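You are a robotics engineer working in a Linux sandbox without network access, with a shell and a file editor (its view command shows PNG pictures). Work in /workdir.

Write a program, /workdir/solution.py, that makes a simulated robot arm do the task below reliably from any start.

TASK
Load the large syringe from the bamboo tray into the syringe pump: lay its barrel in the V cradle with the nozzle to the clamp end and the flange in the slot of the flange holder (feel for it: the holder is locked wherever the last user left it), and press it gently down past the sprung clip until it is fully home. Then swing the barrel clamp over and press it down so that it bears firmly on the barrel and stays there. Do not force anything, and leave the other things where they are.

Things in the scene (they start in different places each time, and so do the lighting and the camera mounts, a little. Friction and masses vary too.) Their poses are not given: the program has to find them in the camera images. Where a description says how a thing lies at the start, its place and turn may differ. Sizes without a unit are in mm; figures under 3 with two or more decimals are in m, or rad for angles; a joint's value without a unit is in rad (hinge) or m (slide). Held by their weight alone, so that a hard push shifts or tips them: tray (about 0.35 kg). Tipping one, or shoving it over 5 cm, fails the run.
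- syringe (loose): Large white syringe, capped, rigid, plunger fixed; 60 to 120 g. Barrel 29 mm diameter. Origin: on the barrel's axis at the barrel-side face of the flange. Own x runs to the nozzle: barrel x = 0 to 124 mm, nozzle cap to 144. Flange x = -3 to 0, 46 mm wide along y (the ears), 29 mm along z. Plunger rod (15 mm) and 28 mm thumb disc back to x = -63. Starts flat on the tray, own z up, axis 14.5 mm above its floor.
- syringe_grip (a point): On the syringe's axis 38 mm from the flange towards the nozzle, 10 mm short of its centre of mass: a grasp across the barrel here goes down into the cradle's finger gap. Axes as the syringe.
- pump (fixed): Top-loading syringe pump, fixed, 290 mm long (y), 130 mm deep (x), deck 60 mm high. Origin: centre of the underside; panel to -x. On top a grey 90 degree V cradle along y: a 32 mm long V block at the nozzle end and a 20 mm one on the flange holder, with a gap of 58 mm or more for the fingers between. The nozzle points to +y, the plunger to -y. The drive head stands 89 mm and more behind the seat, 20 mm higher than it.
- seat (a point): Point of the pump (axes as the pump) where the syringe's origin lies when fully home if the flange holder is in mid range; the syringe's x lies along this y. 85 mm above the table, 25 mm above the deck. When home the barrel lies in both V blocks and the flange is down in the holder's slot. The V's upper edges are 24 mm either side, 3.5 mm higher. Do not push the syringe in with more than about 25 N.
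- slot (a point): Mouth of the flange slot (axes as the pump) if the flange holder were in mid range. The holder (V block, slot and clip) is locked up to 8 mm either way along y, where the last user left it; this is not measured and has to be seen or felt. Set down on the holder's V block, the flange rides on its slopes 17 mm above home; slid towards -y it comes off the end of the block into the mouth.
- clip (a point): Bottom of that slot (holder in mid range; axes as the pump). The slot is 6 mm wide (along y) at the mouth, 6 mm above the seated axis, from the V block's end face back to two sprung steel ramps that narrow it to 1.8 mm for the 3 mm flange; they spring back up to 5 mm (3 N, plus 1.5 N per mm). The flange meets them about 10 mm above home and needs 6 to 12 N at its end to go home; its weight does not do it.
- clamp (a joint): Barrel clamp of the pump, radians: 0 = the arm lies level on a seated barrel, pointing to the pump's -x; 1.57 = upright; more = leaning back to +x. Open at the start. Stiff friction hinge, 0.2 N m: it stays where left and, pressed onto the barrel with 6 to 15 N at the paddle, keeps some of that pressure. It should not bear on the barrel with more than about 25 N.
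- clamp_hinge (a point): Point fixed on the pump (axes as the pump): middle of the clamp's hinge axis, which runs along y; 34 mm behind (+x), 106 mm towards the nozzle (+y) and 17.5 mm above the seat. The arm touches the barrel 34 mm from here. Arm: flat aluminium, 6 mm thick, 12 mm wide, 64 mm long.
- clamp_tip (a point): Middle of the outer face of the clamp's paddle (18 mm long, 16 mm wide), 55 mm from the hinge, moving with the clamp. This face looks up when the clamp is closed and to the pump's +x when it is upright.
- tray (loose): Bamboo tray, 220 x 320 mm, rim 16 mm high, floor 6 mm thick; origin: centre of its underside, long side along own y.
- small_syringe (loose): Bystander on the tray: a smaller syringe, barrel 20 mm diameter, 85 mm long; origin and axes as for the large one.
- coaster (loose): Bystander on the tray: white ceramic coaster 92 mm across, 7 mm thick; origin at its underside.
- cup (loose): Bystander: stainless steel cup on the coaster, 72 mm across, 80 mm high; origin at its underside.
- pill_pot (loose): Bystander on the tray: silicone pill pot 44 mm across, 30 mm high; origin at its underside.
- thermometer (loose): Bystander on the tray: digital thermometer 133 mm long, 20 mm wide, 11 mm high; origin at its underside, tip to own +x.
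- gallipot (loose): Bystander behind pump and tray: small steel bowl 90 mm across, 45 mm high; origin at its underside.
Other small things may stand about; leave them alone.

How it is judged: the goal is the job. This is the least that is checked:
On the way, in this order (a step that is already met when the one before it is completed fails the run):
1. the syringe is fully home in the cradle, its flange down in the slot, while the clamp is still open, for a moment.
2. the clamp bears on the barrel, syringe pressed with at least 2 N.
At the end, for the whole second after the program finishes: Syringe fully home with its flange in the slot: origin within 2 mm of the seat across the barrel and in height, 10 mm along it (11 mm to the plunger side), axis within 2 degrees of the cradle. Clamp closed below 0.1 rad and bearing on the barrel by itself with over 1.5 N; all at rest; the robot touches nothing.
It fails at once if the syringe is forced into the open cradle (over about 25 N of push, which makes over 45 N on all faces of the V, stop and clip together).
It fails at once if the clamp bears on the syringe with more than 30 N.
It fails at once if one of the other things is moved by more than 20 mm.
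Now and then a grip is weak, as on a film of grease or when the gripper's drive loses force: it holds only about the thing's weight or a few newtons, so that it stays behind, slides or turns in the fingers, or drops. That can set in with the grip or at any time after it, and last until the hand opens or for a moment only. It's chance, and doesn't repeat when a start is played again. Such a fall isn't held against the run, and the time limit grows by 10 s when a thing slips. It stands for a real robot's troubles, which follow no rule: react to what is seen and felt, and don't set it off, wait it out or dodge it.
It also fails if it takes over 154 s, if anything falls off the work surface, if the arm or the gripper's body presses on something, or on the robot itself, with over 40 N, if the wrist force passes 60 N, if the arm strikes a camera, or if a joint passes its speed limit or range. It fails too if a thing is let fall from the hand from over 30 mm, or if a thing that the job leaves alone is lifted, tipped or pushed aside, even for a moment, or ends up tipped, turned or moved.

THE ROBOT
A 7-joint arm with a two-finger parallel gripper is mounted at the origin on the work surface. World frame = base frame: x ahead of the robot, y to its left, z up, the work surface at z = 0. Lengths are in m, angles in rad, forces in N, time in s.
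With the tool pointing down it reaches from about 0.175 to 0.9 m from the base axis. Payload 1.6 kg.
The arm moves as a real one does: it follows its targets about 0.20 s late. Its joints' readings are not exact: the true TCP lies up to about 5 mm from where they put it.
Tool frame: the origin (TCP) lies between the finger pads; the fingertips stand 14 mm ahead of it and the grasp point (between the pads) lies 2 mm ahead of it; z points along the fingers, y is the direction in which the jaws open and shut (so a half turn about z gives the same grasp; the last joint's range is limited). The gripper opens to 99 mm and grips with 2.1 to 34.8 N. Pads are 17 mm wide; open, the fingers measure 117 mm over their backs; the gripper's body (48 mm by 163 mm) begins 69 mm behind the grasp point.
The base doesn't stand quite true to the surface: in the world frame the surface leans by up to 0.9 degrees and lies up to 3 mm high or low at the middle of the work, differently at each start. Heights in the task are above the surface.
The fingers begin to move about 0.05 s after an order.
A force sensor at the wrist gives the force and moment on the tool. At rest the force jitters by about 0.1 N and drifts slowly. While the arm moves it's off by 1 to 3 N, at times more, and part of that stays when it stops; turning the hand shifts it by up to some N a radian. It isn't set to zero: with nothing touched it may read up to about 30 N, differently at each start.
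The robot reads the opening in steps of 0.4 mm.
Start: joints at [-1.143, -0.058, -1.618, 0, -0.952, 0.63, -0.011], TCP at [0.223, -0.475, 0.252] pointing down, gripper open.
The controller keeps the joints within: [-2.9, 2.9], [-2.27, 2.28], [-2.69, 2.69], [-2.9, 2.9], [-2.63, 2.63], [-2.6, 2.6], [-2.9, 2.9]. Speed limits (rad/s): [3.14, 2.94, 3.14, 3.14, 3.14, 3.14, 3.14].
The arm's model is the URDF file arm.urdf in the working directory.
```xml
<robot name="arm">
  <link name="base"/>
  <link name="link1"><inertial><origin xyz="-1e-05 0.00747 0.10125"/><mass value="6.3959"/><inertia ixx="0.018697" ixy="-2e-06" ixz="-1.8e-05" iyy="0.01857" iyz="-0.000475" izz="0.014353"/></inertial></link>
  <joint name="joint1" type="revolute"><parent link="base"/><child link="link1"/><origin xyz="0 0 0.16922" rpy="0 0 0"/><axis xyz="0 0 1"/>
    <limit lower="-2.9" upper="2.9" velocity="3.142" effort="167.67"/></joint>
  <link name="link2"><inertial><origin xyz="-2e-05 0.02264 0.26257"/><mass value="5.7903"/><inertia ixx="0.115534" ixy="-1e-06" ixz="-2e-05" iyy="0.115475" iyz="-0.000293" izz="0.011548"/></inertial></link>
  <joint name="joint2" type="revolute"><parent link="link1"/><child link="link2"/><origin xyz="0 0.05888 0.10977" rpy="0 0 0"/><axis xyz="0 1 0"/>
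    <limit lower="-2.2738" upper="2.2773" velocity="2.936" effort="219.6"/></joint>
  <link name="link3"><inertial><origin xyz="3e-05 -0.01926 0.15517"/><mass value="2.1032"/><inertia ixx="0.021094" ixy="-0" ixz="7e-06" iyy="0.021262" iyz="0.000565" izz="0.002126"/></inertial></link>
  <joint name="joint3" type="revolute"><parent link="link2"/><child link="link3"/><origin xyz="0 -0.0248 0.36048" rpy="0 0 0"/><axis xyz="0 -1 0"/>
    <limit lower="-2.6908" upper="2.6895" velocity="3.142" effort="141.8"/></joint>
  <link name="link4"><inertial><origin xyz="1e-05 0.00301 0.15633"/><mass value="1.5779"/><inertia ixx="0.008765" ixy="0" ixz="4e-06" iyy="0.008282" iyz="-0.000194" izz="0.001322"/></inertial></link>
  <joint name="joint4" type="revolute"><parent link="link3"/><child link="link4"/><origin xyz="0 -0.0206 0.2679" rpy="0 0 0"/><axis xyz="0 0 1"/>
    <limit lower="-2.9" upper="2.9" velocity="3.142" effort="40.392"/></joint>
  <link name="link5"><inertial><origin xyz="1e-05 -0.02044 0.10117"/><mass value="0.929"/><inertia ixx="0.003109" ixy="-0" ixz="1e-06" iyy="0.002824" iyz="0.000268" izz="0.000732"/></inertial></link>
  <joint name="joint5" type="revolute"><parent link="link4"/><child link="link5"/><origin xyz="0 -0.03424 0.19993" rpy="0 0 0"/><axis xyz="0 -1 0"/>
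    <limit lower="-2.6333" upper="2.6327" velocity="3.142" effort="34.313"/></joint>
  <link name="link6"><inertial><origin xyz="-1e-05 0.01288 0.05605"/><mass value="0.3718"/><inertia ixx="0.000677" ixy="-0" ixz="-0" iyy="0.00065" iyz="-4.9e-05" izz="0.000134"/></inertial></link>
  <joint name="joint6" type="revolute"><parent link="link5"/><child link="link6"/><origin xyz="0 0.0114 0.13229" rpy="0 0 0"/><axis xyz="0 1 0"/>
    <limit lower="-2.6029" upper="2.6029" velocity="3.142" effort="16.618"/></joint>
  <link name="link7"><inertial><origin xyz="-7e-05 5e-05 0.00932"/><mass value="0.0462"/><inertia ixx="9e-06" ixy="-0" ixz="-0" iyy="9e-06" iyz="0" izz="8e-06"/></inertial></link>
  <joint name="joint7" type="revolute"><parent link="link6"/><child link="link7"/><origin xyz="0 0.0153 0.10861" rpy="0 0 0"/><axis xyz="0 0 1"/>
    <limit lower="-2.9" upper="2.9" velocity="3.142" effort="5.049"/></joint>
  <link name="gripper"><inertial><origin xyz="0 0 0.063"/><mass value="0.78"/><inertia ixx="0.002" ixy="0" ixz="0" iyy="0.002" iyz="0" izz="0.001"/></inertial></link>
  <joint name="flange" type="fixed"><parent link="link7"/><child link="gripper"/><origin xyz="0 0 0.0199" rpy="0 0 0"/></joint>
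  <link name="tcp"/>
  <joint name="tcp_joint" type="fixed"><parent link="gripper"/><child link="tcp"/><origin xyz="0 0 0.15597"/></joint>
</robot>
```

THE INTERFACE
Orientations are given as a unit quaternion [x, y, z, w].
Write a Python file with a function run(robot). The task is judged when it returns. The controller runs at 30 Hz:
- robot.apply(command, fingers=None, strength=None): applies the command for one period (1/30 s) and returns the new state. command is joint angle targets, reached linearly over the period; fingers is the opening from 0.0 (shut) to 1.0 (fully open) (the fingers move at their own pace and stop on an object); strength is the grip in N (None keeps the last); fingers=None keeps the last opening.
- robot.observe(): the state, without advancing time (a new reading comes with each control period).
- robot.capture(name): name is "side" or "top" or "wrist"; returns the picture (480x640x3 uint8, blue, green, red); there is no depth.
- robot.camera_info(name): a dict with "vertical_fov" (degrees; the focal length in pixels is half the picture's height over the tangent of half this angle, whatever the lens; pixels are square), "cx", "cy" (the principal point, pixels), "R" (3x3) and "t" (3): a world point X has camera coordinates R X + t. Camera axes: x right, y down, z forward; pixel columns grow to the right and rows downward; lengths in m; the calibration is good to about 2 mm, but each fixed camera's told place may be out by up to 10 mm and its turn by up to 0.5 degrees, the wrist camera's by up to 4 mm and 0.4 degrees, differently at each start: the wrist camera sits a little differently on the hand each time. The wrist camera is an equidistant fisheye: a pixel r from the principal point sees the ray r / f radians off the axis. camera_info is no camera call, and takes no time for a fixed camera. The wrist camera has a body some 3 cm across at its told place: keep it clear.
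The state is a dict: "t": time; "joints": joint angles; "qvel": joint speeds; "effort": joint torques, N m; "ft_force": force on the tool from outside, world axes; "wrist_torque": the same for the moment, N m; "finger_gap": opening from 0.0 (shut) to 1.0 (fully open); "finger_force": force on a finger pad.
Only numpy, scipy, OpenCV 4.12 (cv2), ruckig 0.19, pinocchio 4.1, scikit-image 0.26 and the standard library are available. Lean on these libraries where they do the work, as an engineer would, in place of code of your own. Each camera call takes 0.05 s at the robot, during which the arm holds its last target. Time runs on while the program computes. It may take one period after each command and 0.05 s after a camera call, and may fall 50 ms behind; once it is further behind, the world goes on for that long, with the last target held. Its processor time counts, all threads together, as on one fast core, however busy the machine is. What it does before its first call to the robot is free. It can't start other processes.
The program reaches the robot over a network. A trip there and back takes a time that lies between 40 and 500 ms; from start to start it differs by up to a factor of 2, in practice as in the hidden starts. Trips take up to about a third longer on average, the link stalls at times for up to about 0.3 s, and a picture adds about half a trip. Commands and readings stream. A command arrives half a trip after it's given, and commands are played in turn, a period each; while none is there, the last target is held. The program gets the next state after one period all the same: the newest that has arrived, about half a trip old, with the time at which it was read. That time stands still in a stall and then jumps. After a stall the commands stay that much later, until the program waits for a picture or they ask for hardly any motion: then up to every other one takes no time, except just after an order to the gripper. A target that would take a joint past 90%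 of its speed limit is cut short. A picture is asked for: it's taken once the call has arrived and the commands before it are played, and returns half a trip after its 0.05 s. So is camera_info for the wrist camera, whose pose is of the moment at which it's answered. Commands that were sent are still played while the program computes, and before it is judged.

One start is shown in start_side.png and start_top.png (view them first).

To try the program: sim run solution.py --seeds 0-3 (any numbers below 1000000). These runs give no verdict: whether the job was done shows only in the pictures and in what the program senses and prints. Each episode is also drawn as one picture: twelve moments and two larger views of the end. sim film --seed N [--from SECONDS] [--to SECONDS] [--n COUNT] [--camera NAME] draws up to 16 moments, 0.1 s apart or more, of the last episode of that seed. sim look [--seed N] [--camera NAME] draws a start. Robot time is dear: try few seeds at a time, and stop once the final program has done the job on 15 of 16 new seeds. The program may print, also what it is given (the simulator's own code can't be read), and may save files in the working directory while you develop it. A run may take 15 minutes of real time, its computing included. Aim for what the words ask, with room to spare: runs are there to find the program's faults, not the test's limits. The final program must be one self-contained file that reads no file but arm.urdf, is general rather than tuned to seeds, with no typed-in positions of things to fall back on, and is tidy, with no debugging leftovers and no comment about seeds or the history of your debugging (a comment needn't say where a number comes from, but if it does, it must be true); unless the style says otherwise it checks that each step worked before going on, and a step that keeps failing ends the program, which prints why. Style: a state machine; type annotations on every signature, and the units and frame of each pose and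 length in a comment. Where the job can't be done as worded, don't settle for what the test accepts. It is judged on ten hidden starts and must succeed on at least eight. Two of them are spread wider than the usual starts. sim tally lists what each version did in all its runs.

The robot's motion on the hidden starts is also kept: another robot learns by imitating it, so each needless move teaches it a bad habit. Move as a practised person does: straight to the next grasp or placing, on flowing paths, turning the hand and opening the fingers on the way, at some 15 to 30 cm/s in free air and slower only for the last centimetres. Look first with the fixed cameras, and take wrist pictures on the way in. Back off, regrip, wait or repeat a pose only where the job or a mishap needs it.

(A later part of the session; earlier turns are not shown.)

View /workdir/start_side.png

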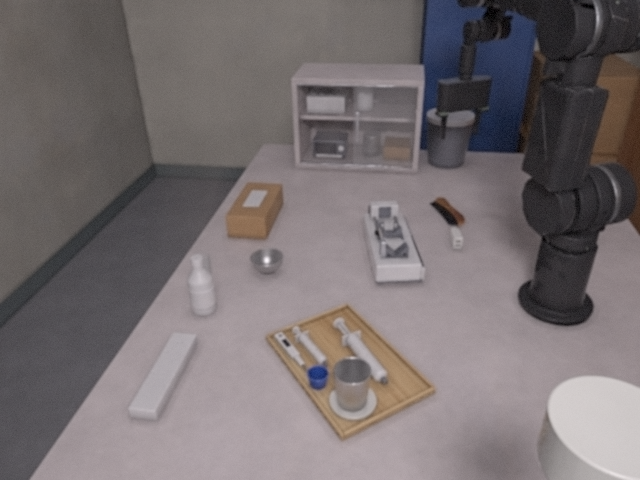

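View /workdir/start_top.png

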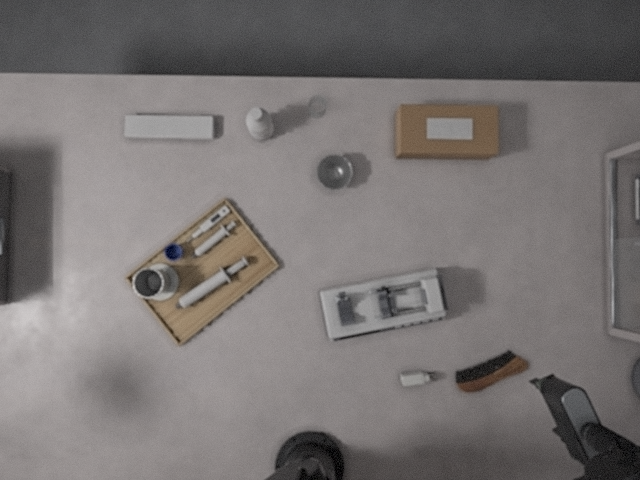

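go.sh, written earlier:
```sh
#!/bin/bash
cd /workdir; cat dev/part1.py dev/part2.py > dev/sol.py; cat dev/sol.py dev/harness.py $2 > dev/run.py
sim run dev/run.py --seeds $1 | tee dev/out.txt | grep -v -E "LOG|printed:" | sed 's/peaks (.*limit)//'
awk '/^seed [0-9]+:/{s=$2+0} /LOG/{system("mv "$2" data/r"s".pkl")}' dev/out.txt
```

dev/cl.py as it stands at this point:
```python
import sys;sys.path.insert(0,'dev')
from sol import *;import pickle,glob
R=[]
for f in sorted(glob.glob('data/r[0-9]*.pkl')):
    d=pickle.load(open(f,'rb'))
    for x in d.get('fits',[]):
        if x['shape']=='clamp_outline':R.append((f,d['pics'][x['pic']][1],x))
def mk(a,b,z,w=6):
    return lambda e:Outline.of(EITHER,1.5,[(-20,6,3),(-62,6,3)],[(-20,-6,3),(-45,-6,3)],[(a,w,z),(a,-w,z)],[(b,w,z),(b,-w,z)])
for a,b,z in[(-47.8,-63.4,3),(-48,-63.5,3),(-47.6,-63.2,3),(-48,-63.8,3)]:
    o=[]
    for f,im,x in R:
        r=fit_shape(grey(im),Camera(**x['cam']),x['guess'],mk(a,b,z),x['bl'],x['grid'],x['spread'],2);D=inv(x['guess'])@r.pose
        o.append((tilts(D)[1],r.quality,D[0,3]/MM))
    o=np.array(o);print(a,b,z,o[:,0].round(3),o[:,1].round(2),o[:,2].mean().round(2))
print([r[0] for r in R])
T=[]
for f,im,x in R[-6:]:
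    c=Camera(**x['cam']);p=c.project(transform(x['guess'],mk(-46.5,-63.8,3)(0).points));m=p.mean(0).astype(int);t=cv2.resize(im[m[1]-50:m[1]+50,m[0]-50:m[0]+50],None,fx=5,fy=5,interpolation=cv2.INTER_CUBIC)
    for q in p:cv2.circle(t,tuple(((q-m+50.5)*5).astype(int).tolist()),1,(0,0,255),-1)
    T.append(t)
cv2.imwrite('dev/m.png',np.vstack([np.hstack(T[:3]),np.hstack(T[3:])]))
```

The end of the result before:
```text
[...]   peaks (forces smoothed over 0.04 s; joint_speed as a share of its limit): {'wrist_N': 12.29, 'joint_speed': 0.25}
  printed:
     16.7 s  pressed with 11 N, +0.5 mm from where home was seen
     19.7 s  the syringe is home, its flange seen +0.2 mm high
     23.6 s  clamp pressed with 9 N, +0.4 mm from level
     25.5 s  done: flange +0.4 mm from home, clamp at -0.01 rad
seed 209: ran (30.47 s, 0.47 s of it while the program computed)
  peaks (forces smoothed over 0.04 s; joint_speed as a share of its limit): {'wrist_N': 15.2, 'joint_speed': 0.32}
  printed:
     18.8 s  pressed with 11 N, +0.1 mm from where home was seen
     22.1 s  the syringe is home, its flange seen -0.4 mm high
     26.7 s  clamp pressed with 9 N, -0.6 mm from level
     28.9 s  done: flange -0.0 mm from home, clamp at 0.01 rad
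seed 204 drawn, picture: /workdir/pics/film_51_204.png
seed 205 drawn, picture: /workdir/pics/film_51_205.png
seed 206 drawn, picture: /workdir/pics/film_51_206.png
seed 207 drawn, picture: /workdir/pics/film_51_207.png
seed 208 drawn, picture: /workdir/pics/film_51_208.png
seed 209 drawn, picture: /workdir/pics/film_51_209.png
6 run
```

```bash
cd /workdir && sim run solution.py --seeds 210-215
```

```text
seed 210: ran (27.7 s, 0.52 s of it while the program computed)
  peaks (forces smoothed over 0.04 s; joint_speed as a share of its limit): {'wrist_N': 15.16, 'joint_speed': 0.28}
  printed:
     17.4 s  pressed with 11 N, +0.2 mm from where home was seen
     20.4 s  the syringe is home, its flange seen +0.1 mm high
     24.2 s  clamp pressed with 9 N, -0.1 mm from level
     26.1 s  done: flange +0.3 mm from home, clamp at -0.00 rad
seed 211: ran (47.23 s, 3.42 s of it while the program computed)
  peaks (forces smoothed over 0.04 s; joint_speed as a share of its limit): {'wrist_N': 14.1, 'joint_speed': 0.64}
  printed:
      8.3 s  the syringe stayed behind
     22.4 s  the syringe stayed behind
     36.7 s  pressed with 11 N, +1.1 mm from where home was seen
     39.7 s  the syringe is home, its flange seen -0.2 mm high
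     43.6 s  clamp pressed with 9 N, +0.7 mm from level
     45.6 s  done: flange +0.4 mm from home, clamp at 0.02 rad
seed 212: ran (29.78 s, 0.42 s of it while the program computed)
  peaks (forces smoothed over 0.04 s; joint_speed as a share of its limit): {'wrist_N': 16.89, 'joint_speed': 0.23}
  printed:
     18.8 s  pressed with 11 N, +0.2 mm from where home was seen
     22.0 s  the syringe is home, its flange seen +0.0 mm high
     26.1 s  clamp pressed with 9 N, -0.2 mm from level
     28.2 s  done: flange +0.7 mm from home, clamp at 0.04 rad
seed 213: ran (30.0 s, 0.46 s of it while the program computed)
  peaks (forces smoothed over 0.04 s; joint_speed as a share of its limit): {'wrist_N': 17.06, 'joint_speed': 0.34}
  printed:
     19.1 s  pressed with 12 N, +0.6 mm from where home was seen
     22.3 s  the syringe is home, its flange seen -0.5 mm high
     26.3 s  clamp pressed with 9 N, +0.6 mm from level
     28.4 s  done: flange +0.4 mm from home, clamp at 0.04 rad
seed 214: ran (29.06 s, 0.38 s of it while the program computed)
  peaks (forces smoothed over 0.04 s; joint_speed as a share of its limit): {'wrist_N': 14.71, 'joint_speed': 0.62}
  printed:
     17.9 s  pressed with 11 N, +0.9 mm from where home was seen
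     21.2 s  the syringe is home, its flange seen +0.0 mm high
     25.3 s  clamp pressed with 9 N, +0.4 mm from level
     27.5 s  done: flange +0.2 mm from home, clamp at 0.00 rad
seed 215: ran (26.62 s, 0.49 s of it while the program computed)
  peaks (forces smoothed over 0.04 s; joint_speed as a share of its limit): {'wrist_N': 14.37, 'joint_speed': 0.21}
  printed:
     16.1 s  pressed with 11 N, +0.7 mm from where home was seen
     19.2 s  the syringe is home, its flange seen -0.4 mm high
     23.1 s  clamp pressed with 9 N, -0.0 mm from level
     25.1 s  done: flange +0.2 mm from home, clamp at 0.02 rad
seed 210 drawn, picture: /workdir/pics/film_57_210.png
seed 211 drawn, picture: /workdir/pics/film_57_211.png
seed 212 drawn, picture: /workdir/pics/film_57_212.png
seed 213 drawn, picture: /workdir/pics/film_57_213.png
seed 214 drawn, picture: /workdir/pics/film_57_214.png
seed 215 drawn, picture: /workdir/pics/film_57_215.png
6 run
```

View /workdir/pics/film_57_211.png

```bash
cd /workdir && sim film --seed 211 --from 6 --to 27 --n 16 --camera wrist; python - <<'E'
import cv2,glob,numpy as np
T=[]
for s in range(200,216):
    im=cv2.imread(sorted(glob.glob(f'pics/film_*_{s}.png'))[0] if s!=211 else 'pics/film_57_211.png')
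    t=im[720:960,240:440].copy();t=cv2.resize(t,None,fx=1.5,fy=1.5);cv2.putText(t,str(s),(4,20),0,.7,(0,0,255),2);T.append(t)
cv2.imwrite('dev/ends.png',np.vstack([np.hstack(T[i:i+4]) for i in range(0,16,4)]))
E
```

View /workdir/dev/ends.png

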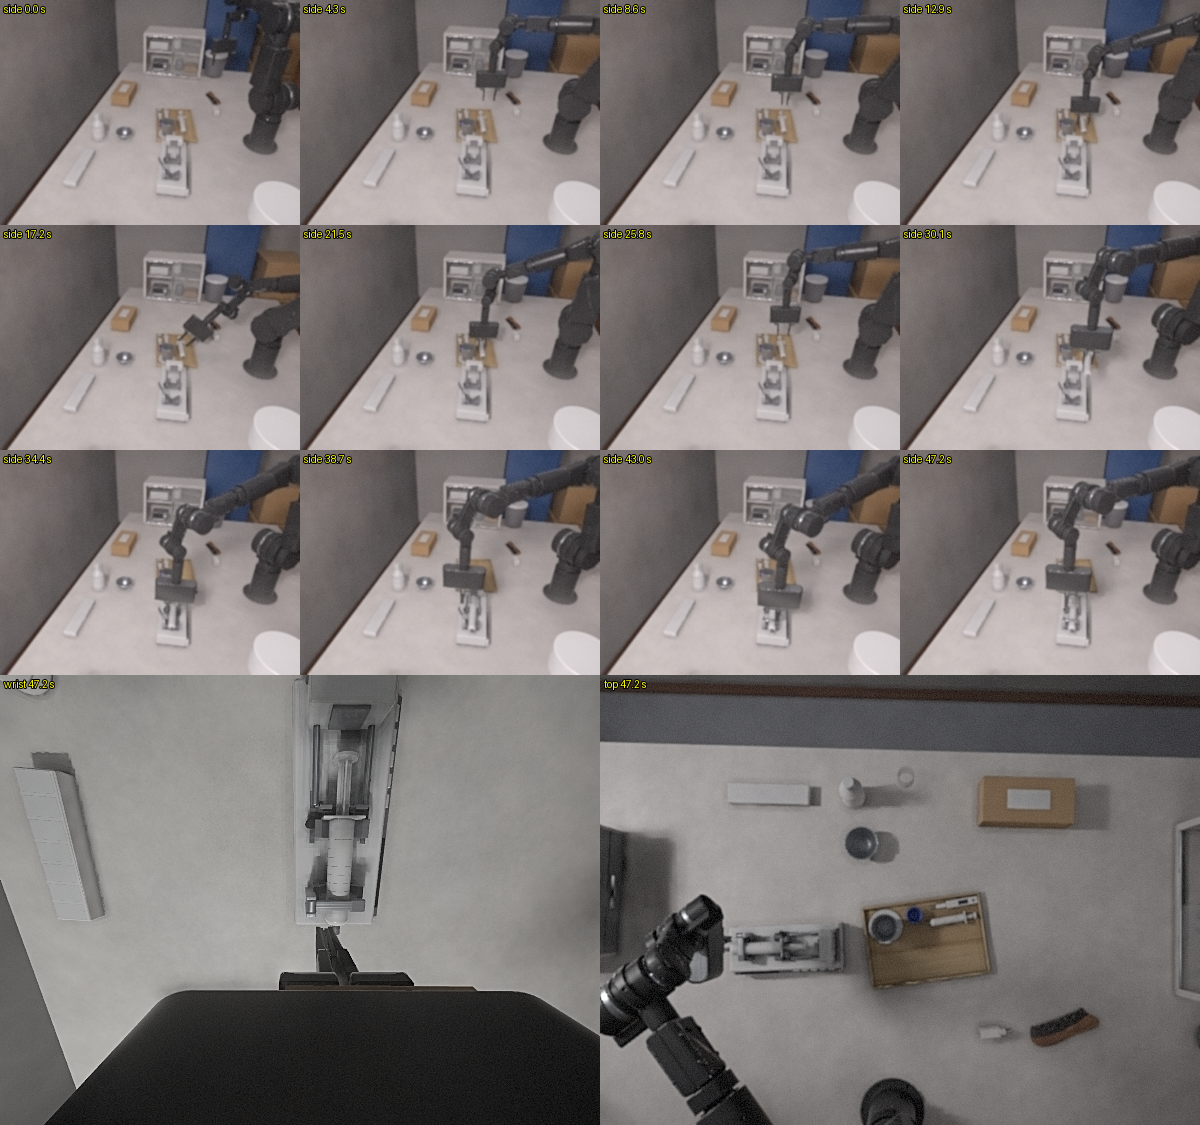

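```text
picture: /workdir/pics/part_0_211.png
```

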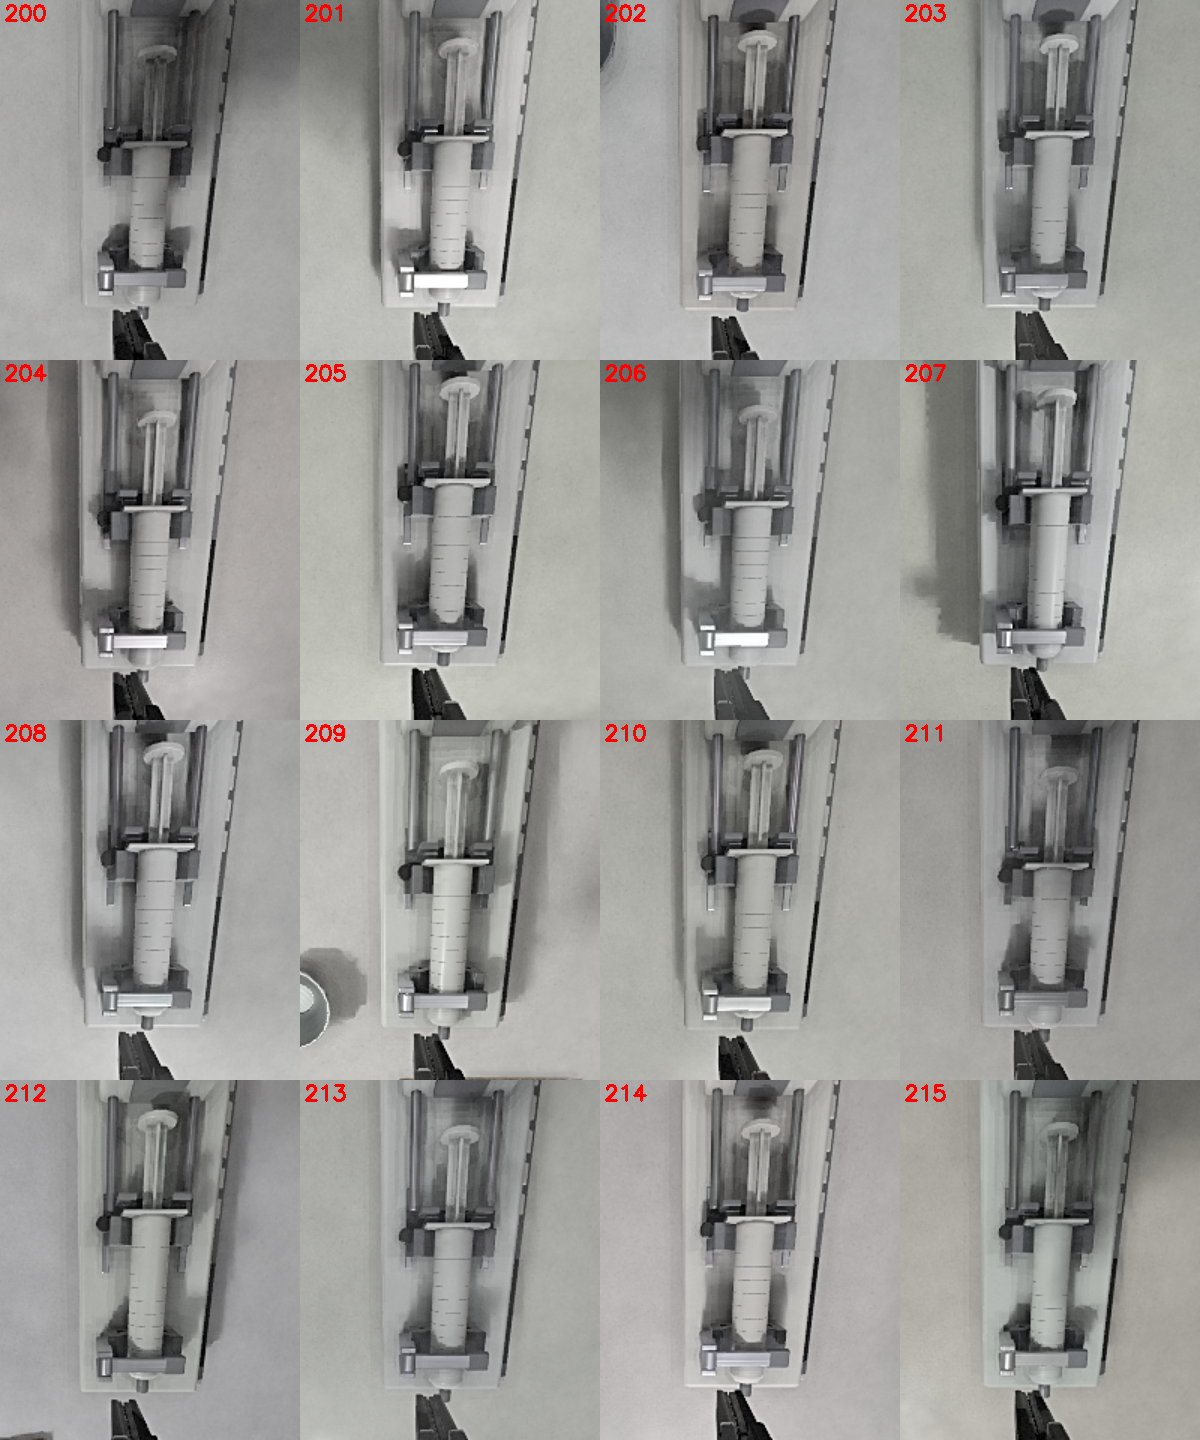

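View /workdir/pics/part_0_211.png

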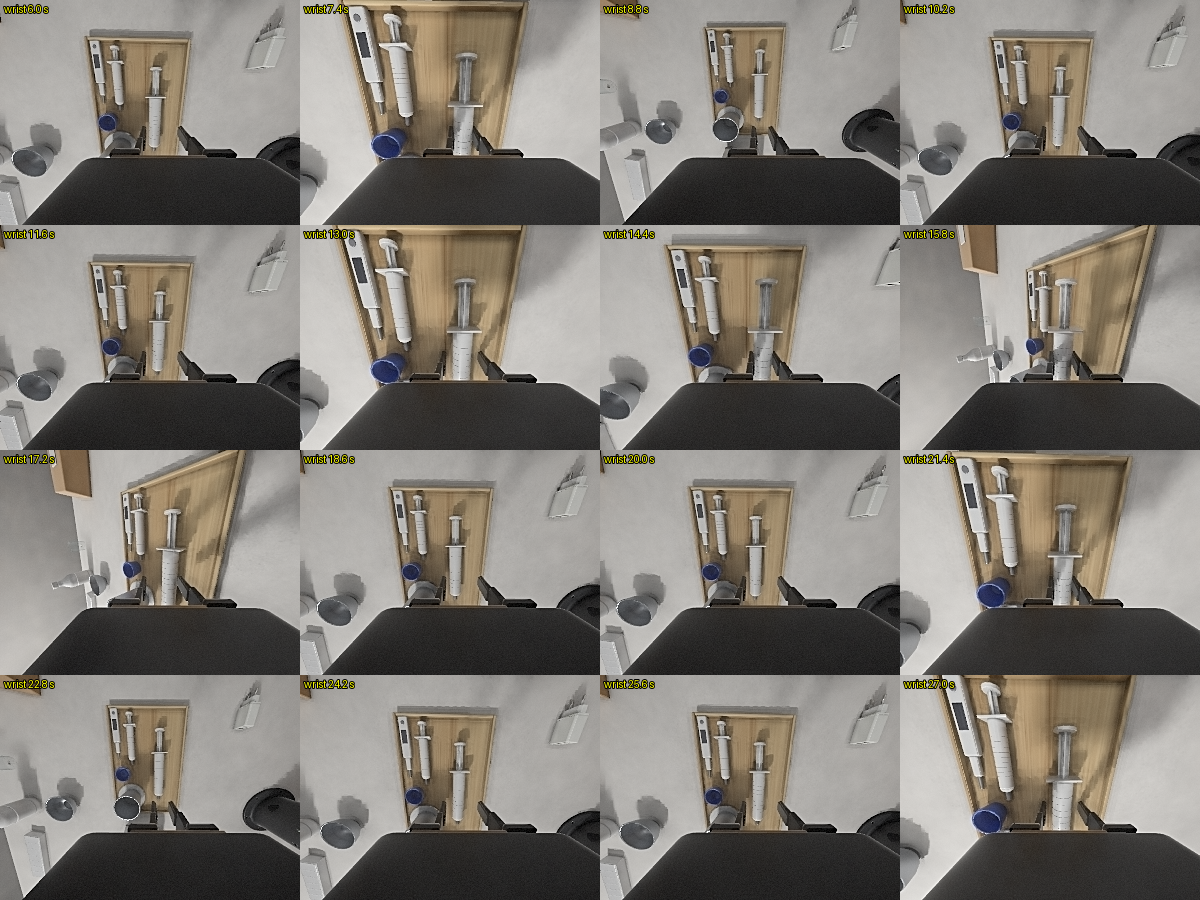

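```bash
cd /workdir && cat > dev/inj_stay.py <<'E'

def inject(w,c,f,st):
    car=[i for n,i in w.marks if n=='carry']
    if len(car)==1 and w.marks[-1][0]=='carry':
        k=len(w.log)-car[0]
        if 0<=k<16:return c,.34,st
        if k==16:print('      injected');return c,.021/.099,st
    return c,f,st
E
dev/go.sh 211 dev/inj_stay.py
```

```text
seed 211: ran (38.11 s, 0.64 s of it while the program computed)
  : {'wrist_N': 13.27, 'joint_speed': 0.27}
          fit survey open_fingers q 0.83 [-1.9  0.8  2.6] [-0.   0.1 -0. ] 0.0 0.02s
          fit reach syringe q 0.90 [ 1.5 -9.  -2.5] [ 0.  -0.2 -0.7] 0.0 0.06s
          injected
      8.4 s  the syringe slipped out of the fingers
          fit search syringe q 0.93 [8.5 1.9 2.3] [ 0.5 -0.6 -0.5] 0.0 0.12s
          fit reach syringe q 0.90 [ 0.5 -0.4  1.4] [0.3 0.3 0.1] 0.0 0.18s
          fit aim syringe q 0.90 [0.2 0.8 0.7] [ 0.1  0.  -0.1] 0.0 0.04s
          fit aim pump q 0.87 [-3.5  3.8  1.3] [0.3 0.3 0.7] 6.5 0.15s
     27.6 s  pressed with 11 N, +0.8 mm from where home was seen
          fit inspect loaded q 0.77 [-1.7  1.5  0.3] [ 0.1  0.  -0.1] -0.4 0.05s
     30.6 s  the syringe is home, its flange seen -0.4 mm high
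     34.5 s  clamp pressed with 9 N, +0.7 mm from level
          fit verify loaded q 0.72 [ 1.2 -1.3  0.3] [-0.  -0.   0.1] 0.6 0.07s
          fit verify clamp q 0.71 [ 0.1 -0.1 -0. ] [ 0.   1.2 -0. ] 0.0 0.02s
     36.5 s  done: flange +0.6 mm from home, clamp at 0.02 rad
          states survey reach grasp carry search reach grasp carry aim insert inspect clamp verify
seed 211 drawn, picture: /workdir/pics/film_58_211.png
1 run
```

```bash
cd /workdir && cat > dev/rl.py <<'E'
import sys;sys.path.insert(0,'dev')
from sol import *;import pickle,glob
rng=np.random.default_rng(0)
np.set_printoptions(linewidth=200)
for f in sorted(glob.glob('data/r[0-9]*.pkl')):
    d=pickle.load(open(f,'rb'));seen={}
    for x in d.get('fits',[]):
        if x['state']=='reach' and x['fit']['quality']>seen.get(x['pic'],{'fit':{'quality':.6}})['fit']['quality']:seen[x['pic']]=x
    for p,x in seen.items():
        im=whiteness(d['pics'][p][1],.3);T=x['fit']['pose']
        for rep in range(2):
            G=T@make_pose(rng.normal(0,1,3)*[2e-3,2e-3,1e-3],(0,0,rng.normal()*.02))
            reach,pitch=span(14*MM,2*MM),tilts(G)[1]
            grid={X:reach,Y:reach,Z:span(6*MM,6*MM),RX:np.radians(span(10,10)),RY:np.radians(span(4,4)),RZ:np.radians(span(6,2))}
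            R=[fit_shape(im,Camera(**x['cam']),with_tilts(G,r,pitch),syringe_outline,x['bl'],grid,(0.02,0.02,0.01,0.2,0.1,0.1,1),2) for r in np.radians([0,20,-20,40,-40,65,-65,90])]
            print(f[5:],p,'true %4.0f %.2f |'%(np.degrees(tilts(T)[0]),x['fit']['quality']),' '.join('%4.0f:%.2f'%(np.degrees(tilts(r.pose)[0]),r.quality) for r in R))
E
python dev/rl.py
```

```text
r1.pkl 2 true    0 0.76 |    1:0.88    4:0.82  -14:0.84   24:0.85  -54:0.82   89:0.80  -71:0.80   87:0.86
r1.pkl 2 true    0 0.76 |   -1:0.87   16:0.75  -14:0.84   55:0.76  -54:0.82   74:0.82  -73:0.83   87:0.86
r10.pkl 2 true   -0 0.86 |    0:0.83   -3:0.72   -8:0.78   12:0.69  -57:0.71   90:0.81  -84:0.77   94:0.70
r10.pkl 2 true   -0 0.86 |   -5:0.82    4:0.75    2:0.76   62:0.76  -19:0.73   87:0.87  -77:0.77   92:0.75
r10.pkl 5 true   -6 0.75 |  -14:0.74   20:0.68  -14:0.76   51:0.65  -22:0.72   78:0.65  -62:0.71   98:0.47
r10.pkl 5 true   -6 0.75 |   -5:0.73   22:0.71  -18:0.78   34:0.64  -22:0.72   78:0.65  -65:0.70   88:0.49
r11.pkl 2 true   -0 0.82 |   -1:0.84    3:0.79  -13:0.76   12:0.71  -57:0.67   88:0.72  -73:0.72   89:0.74
r11.pkl 2 true   -0 0.82 |    4:0.76    4:0.80  -13:0.78   31:0.79  -58:0.66   88:0.78  -81:0.62   89:0.75
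r11.pkl 4 true    1 0.87 |    0:0.87    2:0.84   -9:0.84   14:0.68  -50:0.79   77:0.76  -73:0.73   92:0.69
r11.pkl 4 true    1 0.87 |    1:0.88    2:0.87  -18:0.74   57:0.73  -23:0.78   76:0.75  -71:0.74   91:0.59
r12.pkl 2 true    0 0.92 |    1:0.80    6:0.91  -11:0.83   23:0.72  -53:0.76   86:0.78  -71:0.80   97:0.74
r12.pkl 2 true    0 0.92 |    1:0.92   14:0.73   -4:0.94   26:0.76  -32:0.79   85:0.81  -71:0.80  100:0.66
r12.pkl 6 true   42 0.90 |   20:0.74   38:0.83  -31:0.67   42:0.89  -36:0.75   45:0.79  -51:0.69   91:0.65
r12.pkl 6 true   42 0.90 |   12:0.68   27:0.76  -29:0.68   44:0.88  -48:0.68   55:0.83  -51:0.70  106:0.69
r12.pkl 7 true    0 0.92 |    0:0.92    1:0.74   -1:0.76   31:0.66  -57:0.71   83:0.79  -67:0.79   92:0.63
r12.pkl 7 true    0 0.92 |    0:0.92   12:0.72  -11:0.82   32:0.64  -56:0.70   85:0.77  -70:0.75  100:0.75
r13.pkl 2 true    0 0.82 |    2:0.89    3:0.89   -3:0.81   22:0.77  -57:0.82   89:0.80  -83:0.83   95:0.84
r13.pkl 2 true    0 0.82 |    2:0.91    6:0.88   -0:0.85   37:0.77  -57:0.83   89:0.80  -72:0.86   88:0.82
r14.pkl 2 true    0 0.91 |    6:0.84   19:0.74  -12:0.83   24:0.85  -54:0.79   82:0.77  -71:0.79  107:0.74
r14.pkl 2 true    0 0.91 |    4:0.87   14:0.73  -14:0.77   31:0.61  -46:0.73   84:0.77  -74:0.82   87:0.74
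r14.pkl 6 true   38 0.87 |   18:0.71   38:0.88  -16:0.66   39:0.89  -49:0.70   50:0.83  -51:0.68   92:0.63
r14.pkl 6 true   38 0.87 |  -20:0.60   39:0.89  -26:0.69   44:0.88  -49:0.70   45:0.88  -51:0.69   92:0.56
r14.pkl 7 true    4 0.93 |    2:0.94    4:0.92  -21:0.72   35:0.65  -61:0.78   83:0.78  -69:0.76   86:0.76
r14.pkl 7 true    4 0.93 |    2:0.94    4:0.92  -10:0.83   35:0.65  -62:0.79   83:0.77  -70:0.77   88:0.75
r15.pkl 2 true    0 0.97 |    0:0.94    3:0.94  -12:0.85   34:0.77  -55:0.76   72:0.76  -79:0.74   91:0.75
r15.pkl 2 true    0 0.97 |   -1:0.95   15:0.87  -22:0.78   25:0.80  -57:0.79   83:0.73  -82:0.79   83:0.78
r2.pkl 2 true    0 0.96 |   -2:0.76   -3:0.85    2:0.85   19:0.70  -62:0.82   84:0.80  -80:0.80   99:0.62
r2.pkl 2 true    0 0.96 |   -3:0.84   -3:0.85   -4:0.84   16:0.78  -54:0.82   83:0.80  -80:0.84   96:0.75
r211.pkl 2 true    0 0.90 |   -1:0.86    2:0.76   -6:0.72   18:0.73  -53:0.73   86:0.79  -79:0.79   89:0.82
r211.pkl 2 true    0 0.90 |    1:0.89    1:0.86  -15:0.78   33:0.74  -31:0.75   86:0.76  -73:0.76   95:0.69
r211.pkl 5 true    0 0.90 |    0:0.90   24:0.73   -5:0.69   59:0.77  -54:0.81   77:0.78  -76:0.81   92:0.78
r211.pkl 5 true    0 0.90 |   -1:0.90   15:0.75  -14:0.70   33:0.67  -51:0.75   85:0.79  -82:0.81   84:0.79
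r3.pkl 2 true   -0 0.95 |   -2:0.78    1:0.86   -1:0.82   25:0.76  -13:0.75   95:0.75  -83:0.71   88:0.59
r3.pkl 2 true   -0 0.95 |   -2:0.78    1:0.87    1:0.74   19:0.63  -47:0.83   95:0.74  -84:0.73   88:0.57
r4.pkl 2 true    0 0.82 |   -2:0.82   15:0.75   -7:0.76   25:0.70  -23:0.79   88:0.70  -75:0.74   96:0.72
r4.pkl 2 true    0 0.82 |    0:0.87    2:0.85   -5:0.76   59:0.76  -16:0.67   87:0.75  -76:0.74   94:0.78
r5.pkl 2 true    0 0.90 |    1:0.88    6:0.81   -4:0.90   33:0.75  -57:0.76   87:0.76  -81:0.85   92:0.82
r5.pkl 2 true    0 0.90 |    1:0.91   10:0.84   -4:0.89   29:0.80  -39:0.78   82:0.81  -68:0.66   99:0.51
r5.pkl 3 true   -1 0.93 |    1:0.90    6:0.85   -7:0.83   34:0.78  -49:0.75   84:0.80  -81:0.81   71:0.67
r5.pkl 3 true   -1 0.93 |    2:0.80   22:0.86   -7:0.86   23:0.86  -52:0.76   84:0.80  -81:0.77   92:0.83
r6.pkl 2 true    0 0.91 |    1:0.91    2:0.91  -12:0.79   20:0.70  -60:0.72   82:0.72  -73:0.75   93:0.77
r6.pkl 2 true    0 0.91 |    1:0.91    2:0.91   -1:0.76   19:0.69  -37:0.71   82:0.72  -72:0.74  118:0.65
r7.pkl 2 true   -0 0.85 |   -1:0.84    2:0.86    1:0.78   17:0.77  -15:0.80   89:0.81  -69:0.55   98:0.81
r7.pkl 2 true   -0 0.85 |    3:0.87   16:0.82   -2:0.73   21:0.80  -62:0.79   82:0.78  -82:0.77   92:0.63
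r8.pkl 2 true   -0 0.87 |   -1:0.87   10:0.79  -12:0.78   21:0.69  -55:0.71   86:0.70  -73:0.73   94:0.72
r8.pkl 2 true   -0 0.87 |   -0:0.88   10:0.78   -2:0.87   21:0.69  -57:0.68   93:0.72  -82:0.72   92:0.59
r9.pkl 2 true    0 0.86 |    2:0.87    4:0.88  -11:0.81   68:0.67  -58:0.70   84:0.75  -78:0.74   99:0.80
r9.pkl 2 true    0 0.86 |    4:0.88    6:0.80   -2:0.85   54:0.77  -54:0.80   85:0.76  -61:0.80   99:0.81
r9.pkl 7 true    1 0.92 |    1:0.92   13:0.78  -34:0.82   46:0.77  -54:0.74   81:0.75  -70:0.72  106:0.66
r9.pkl 7 true    1 0.92 |    1:0.92    3:0.89   -2:0.88   55:0.80  -43:0.63   82:0.71  -81:0.73   96:0.76
```

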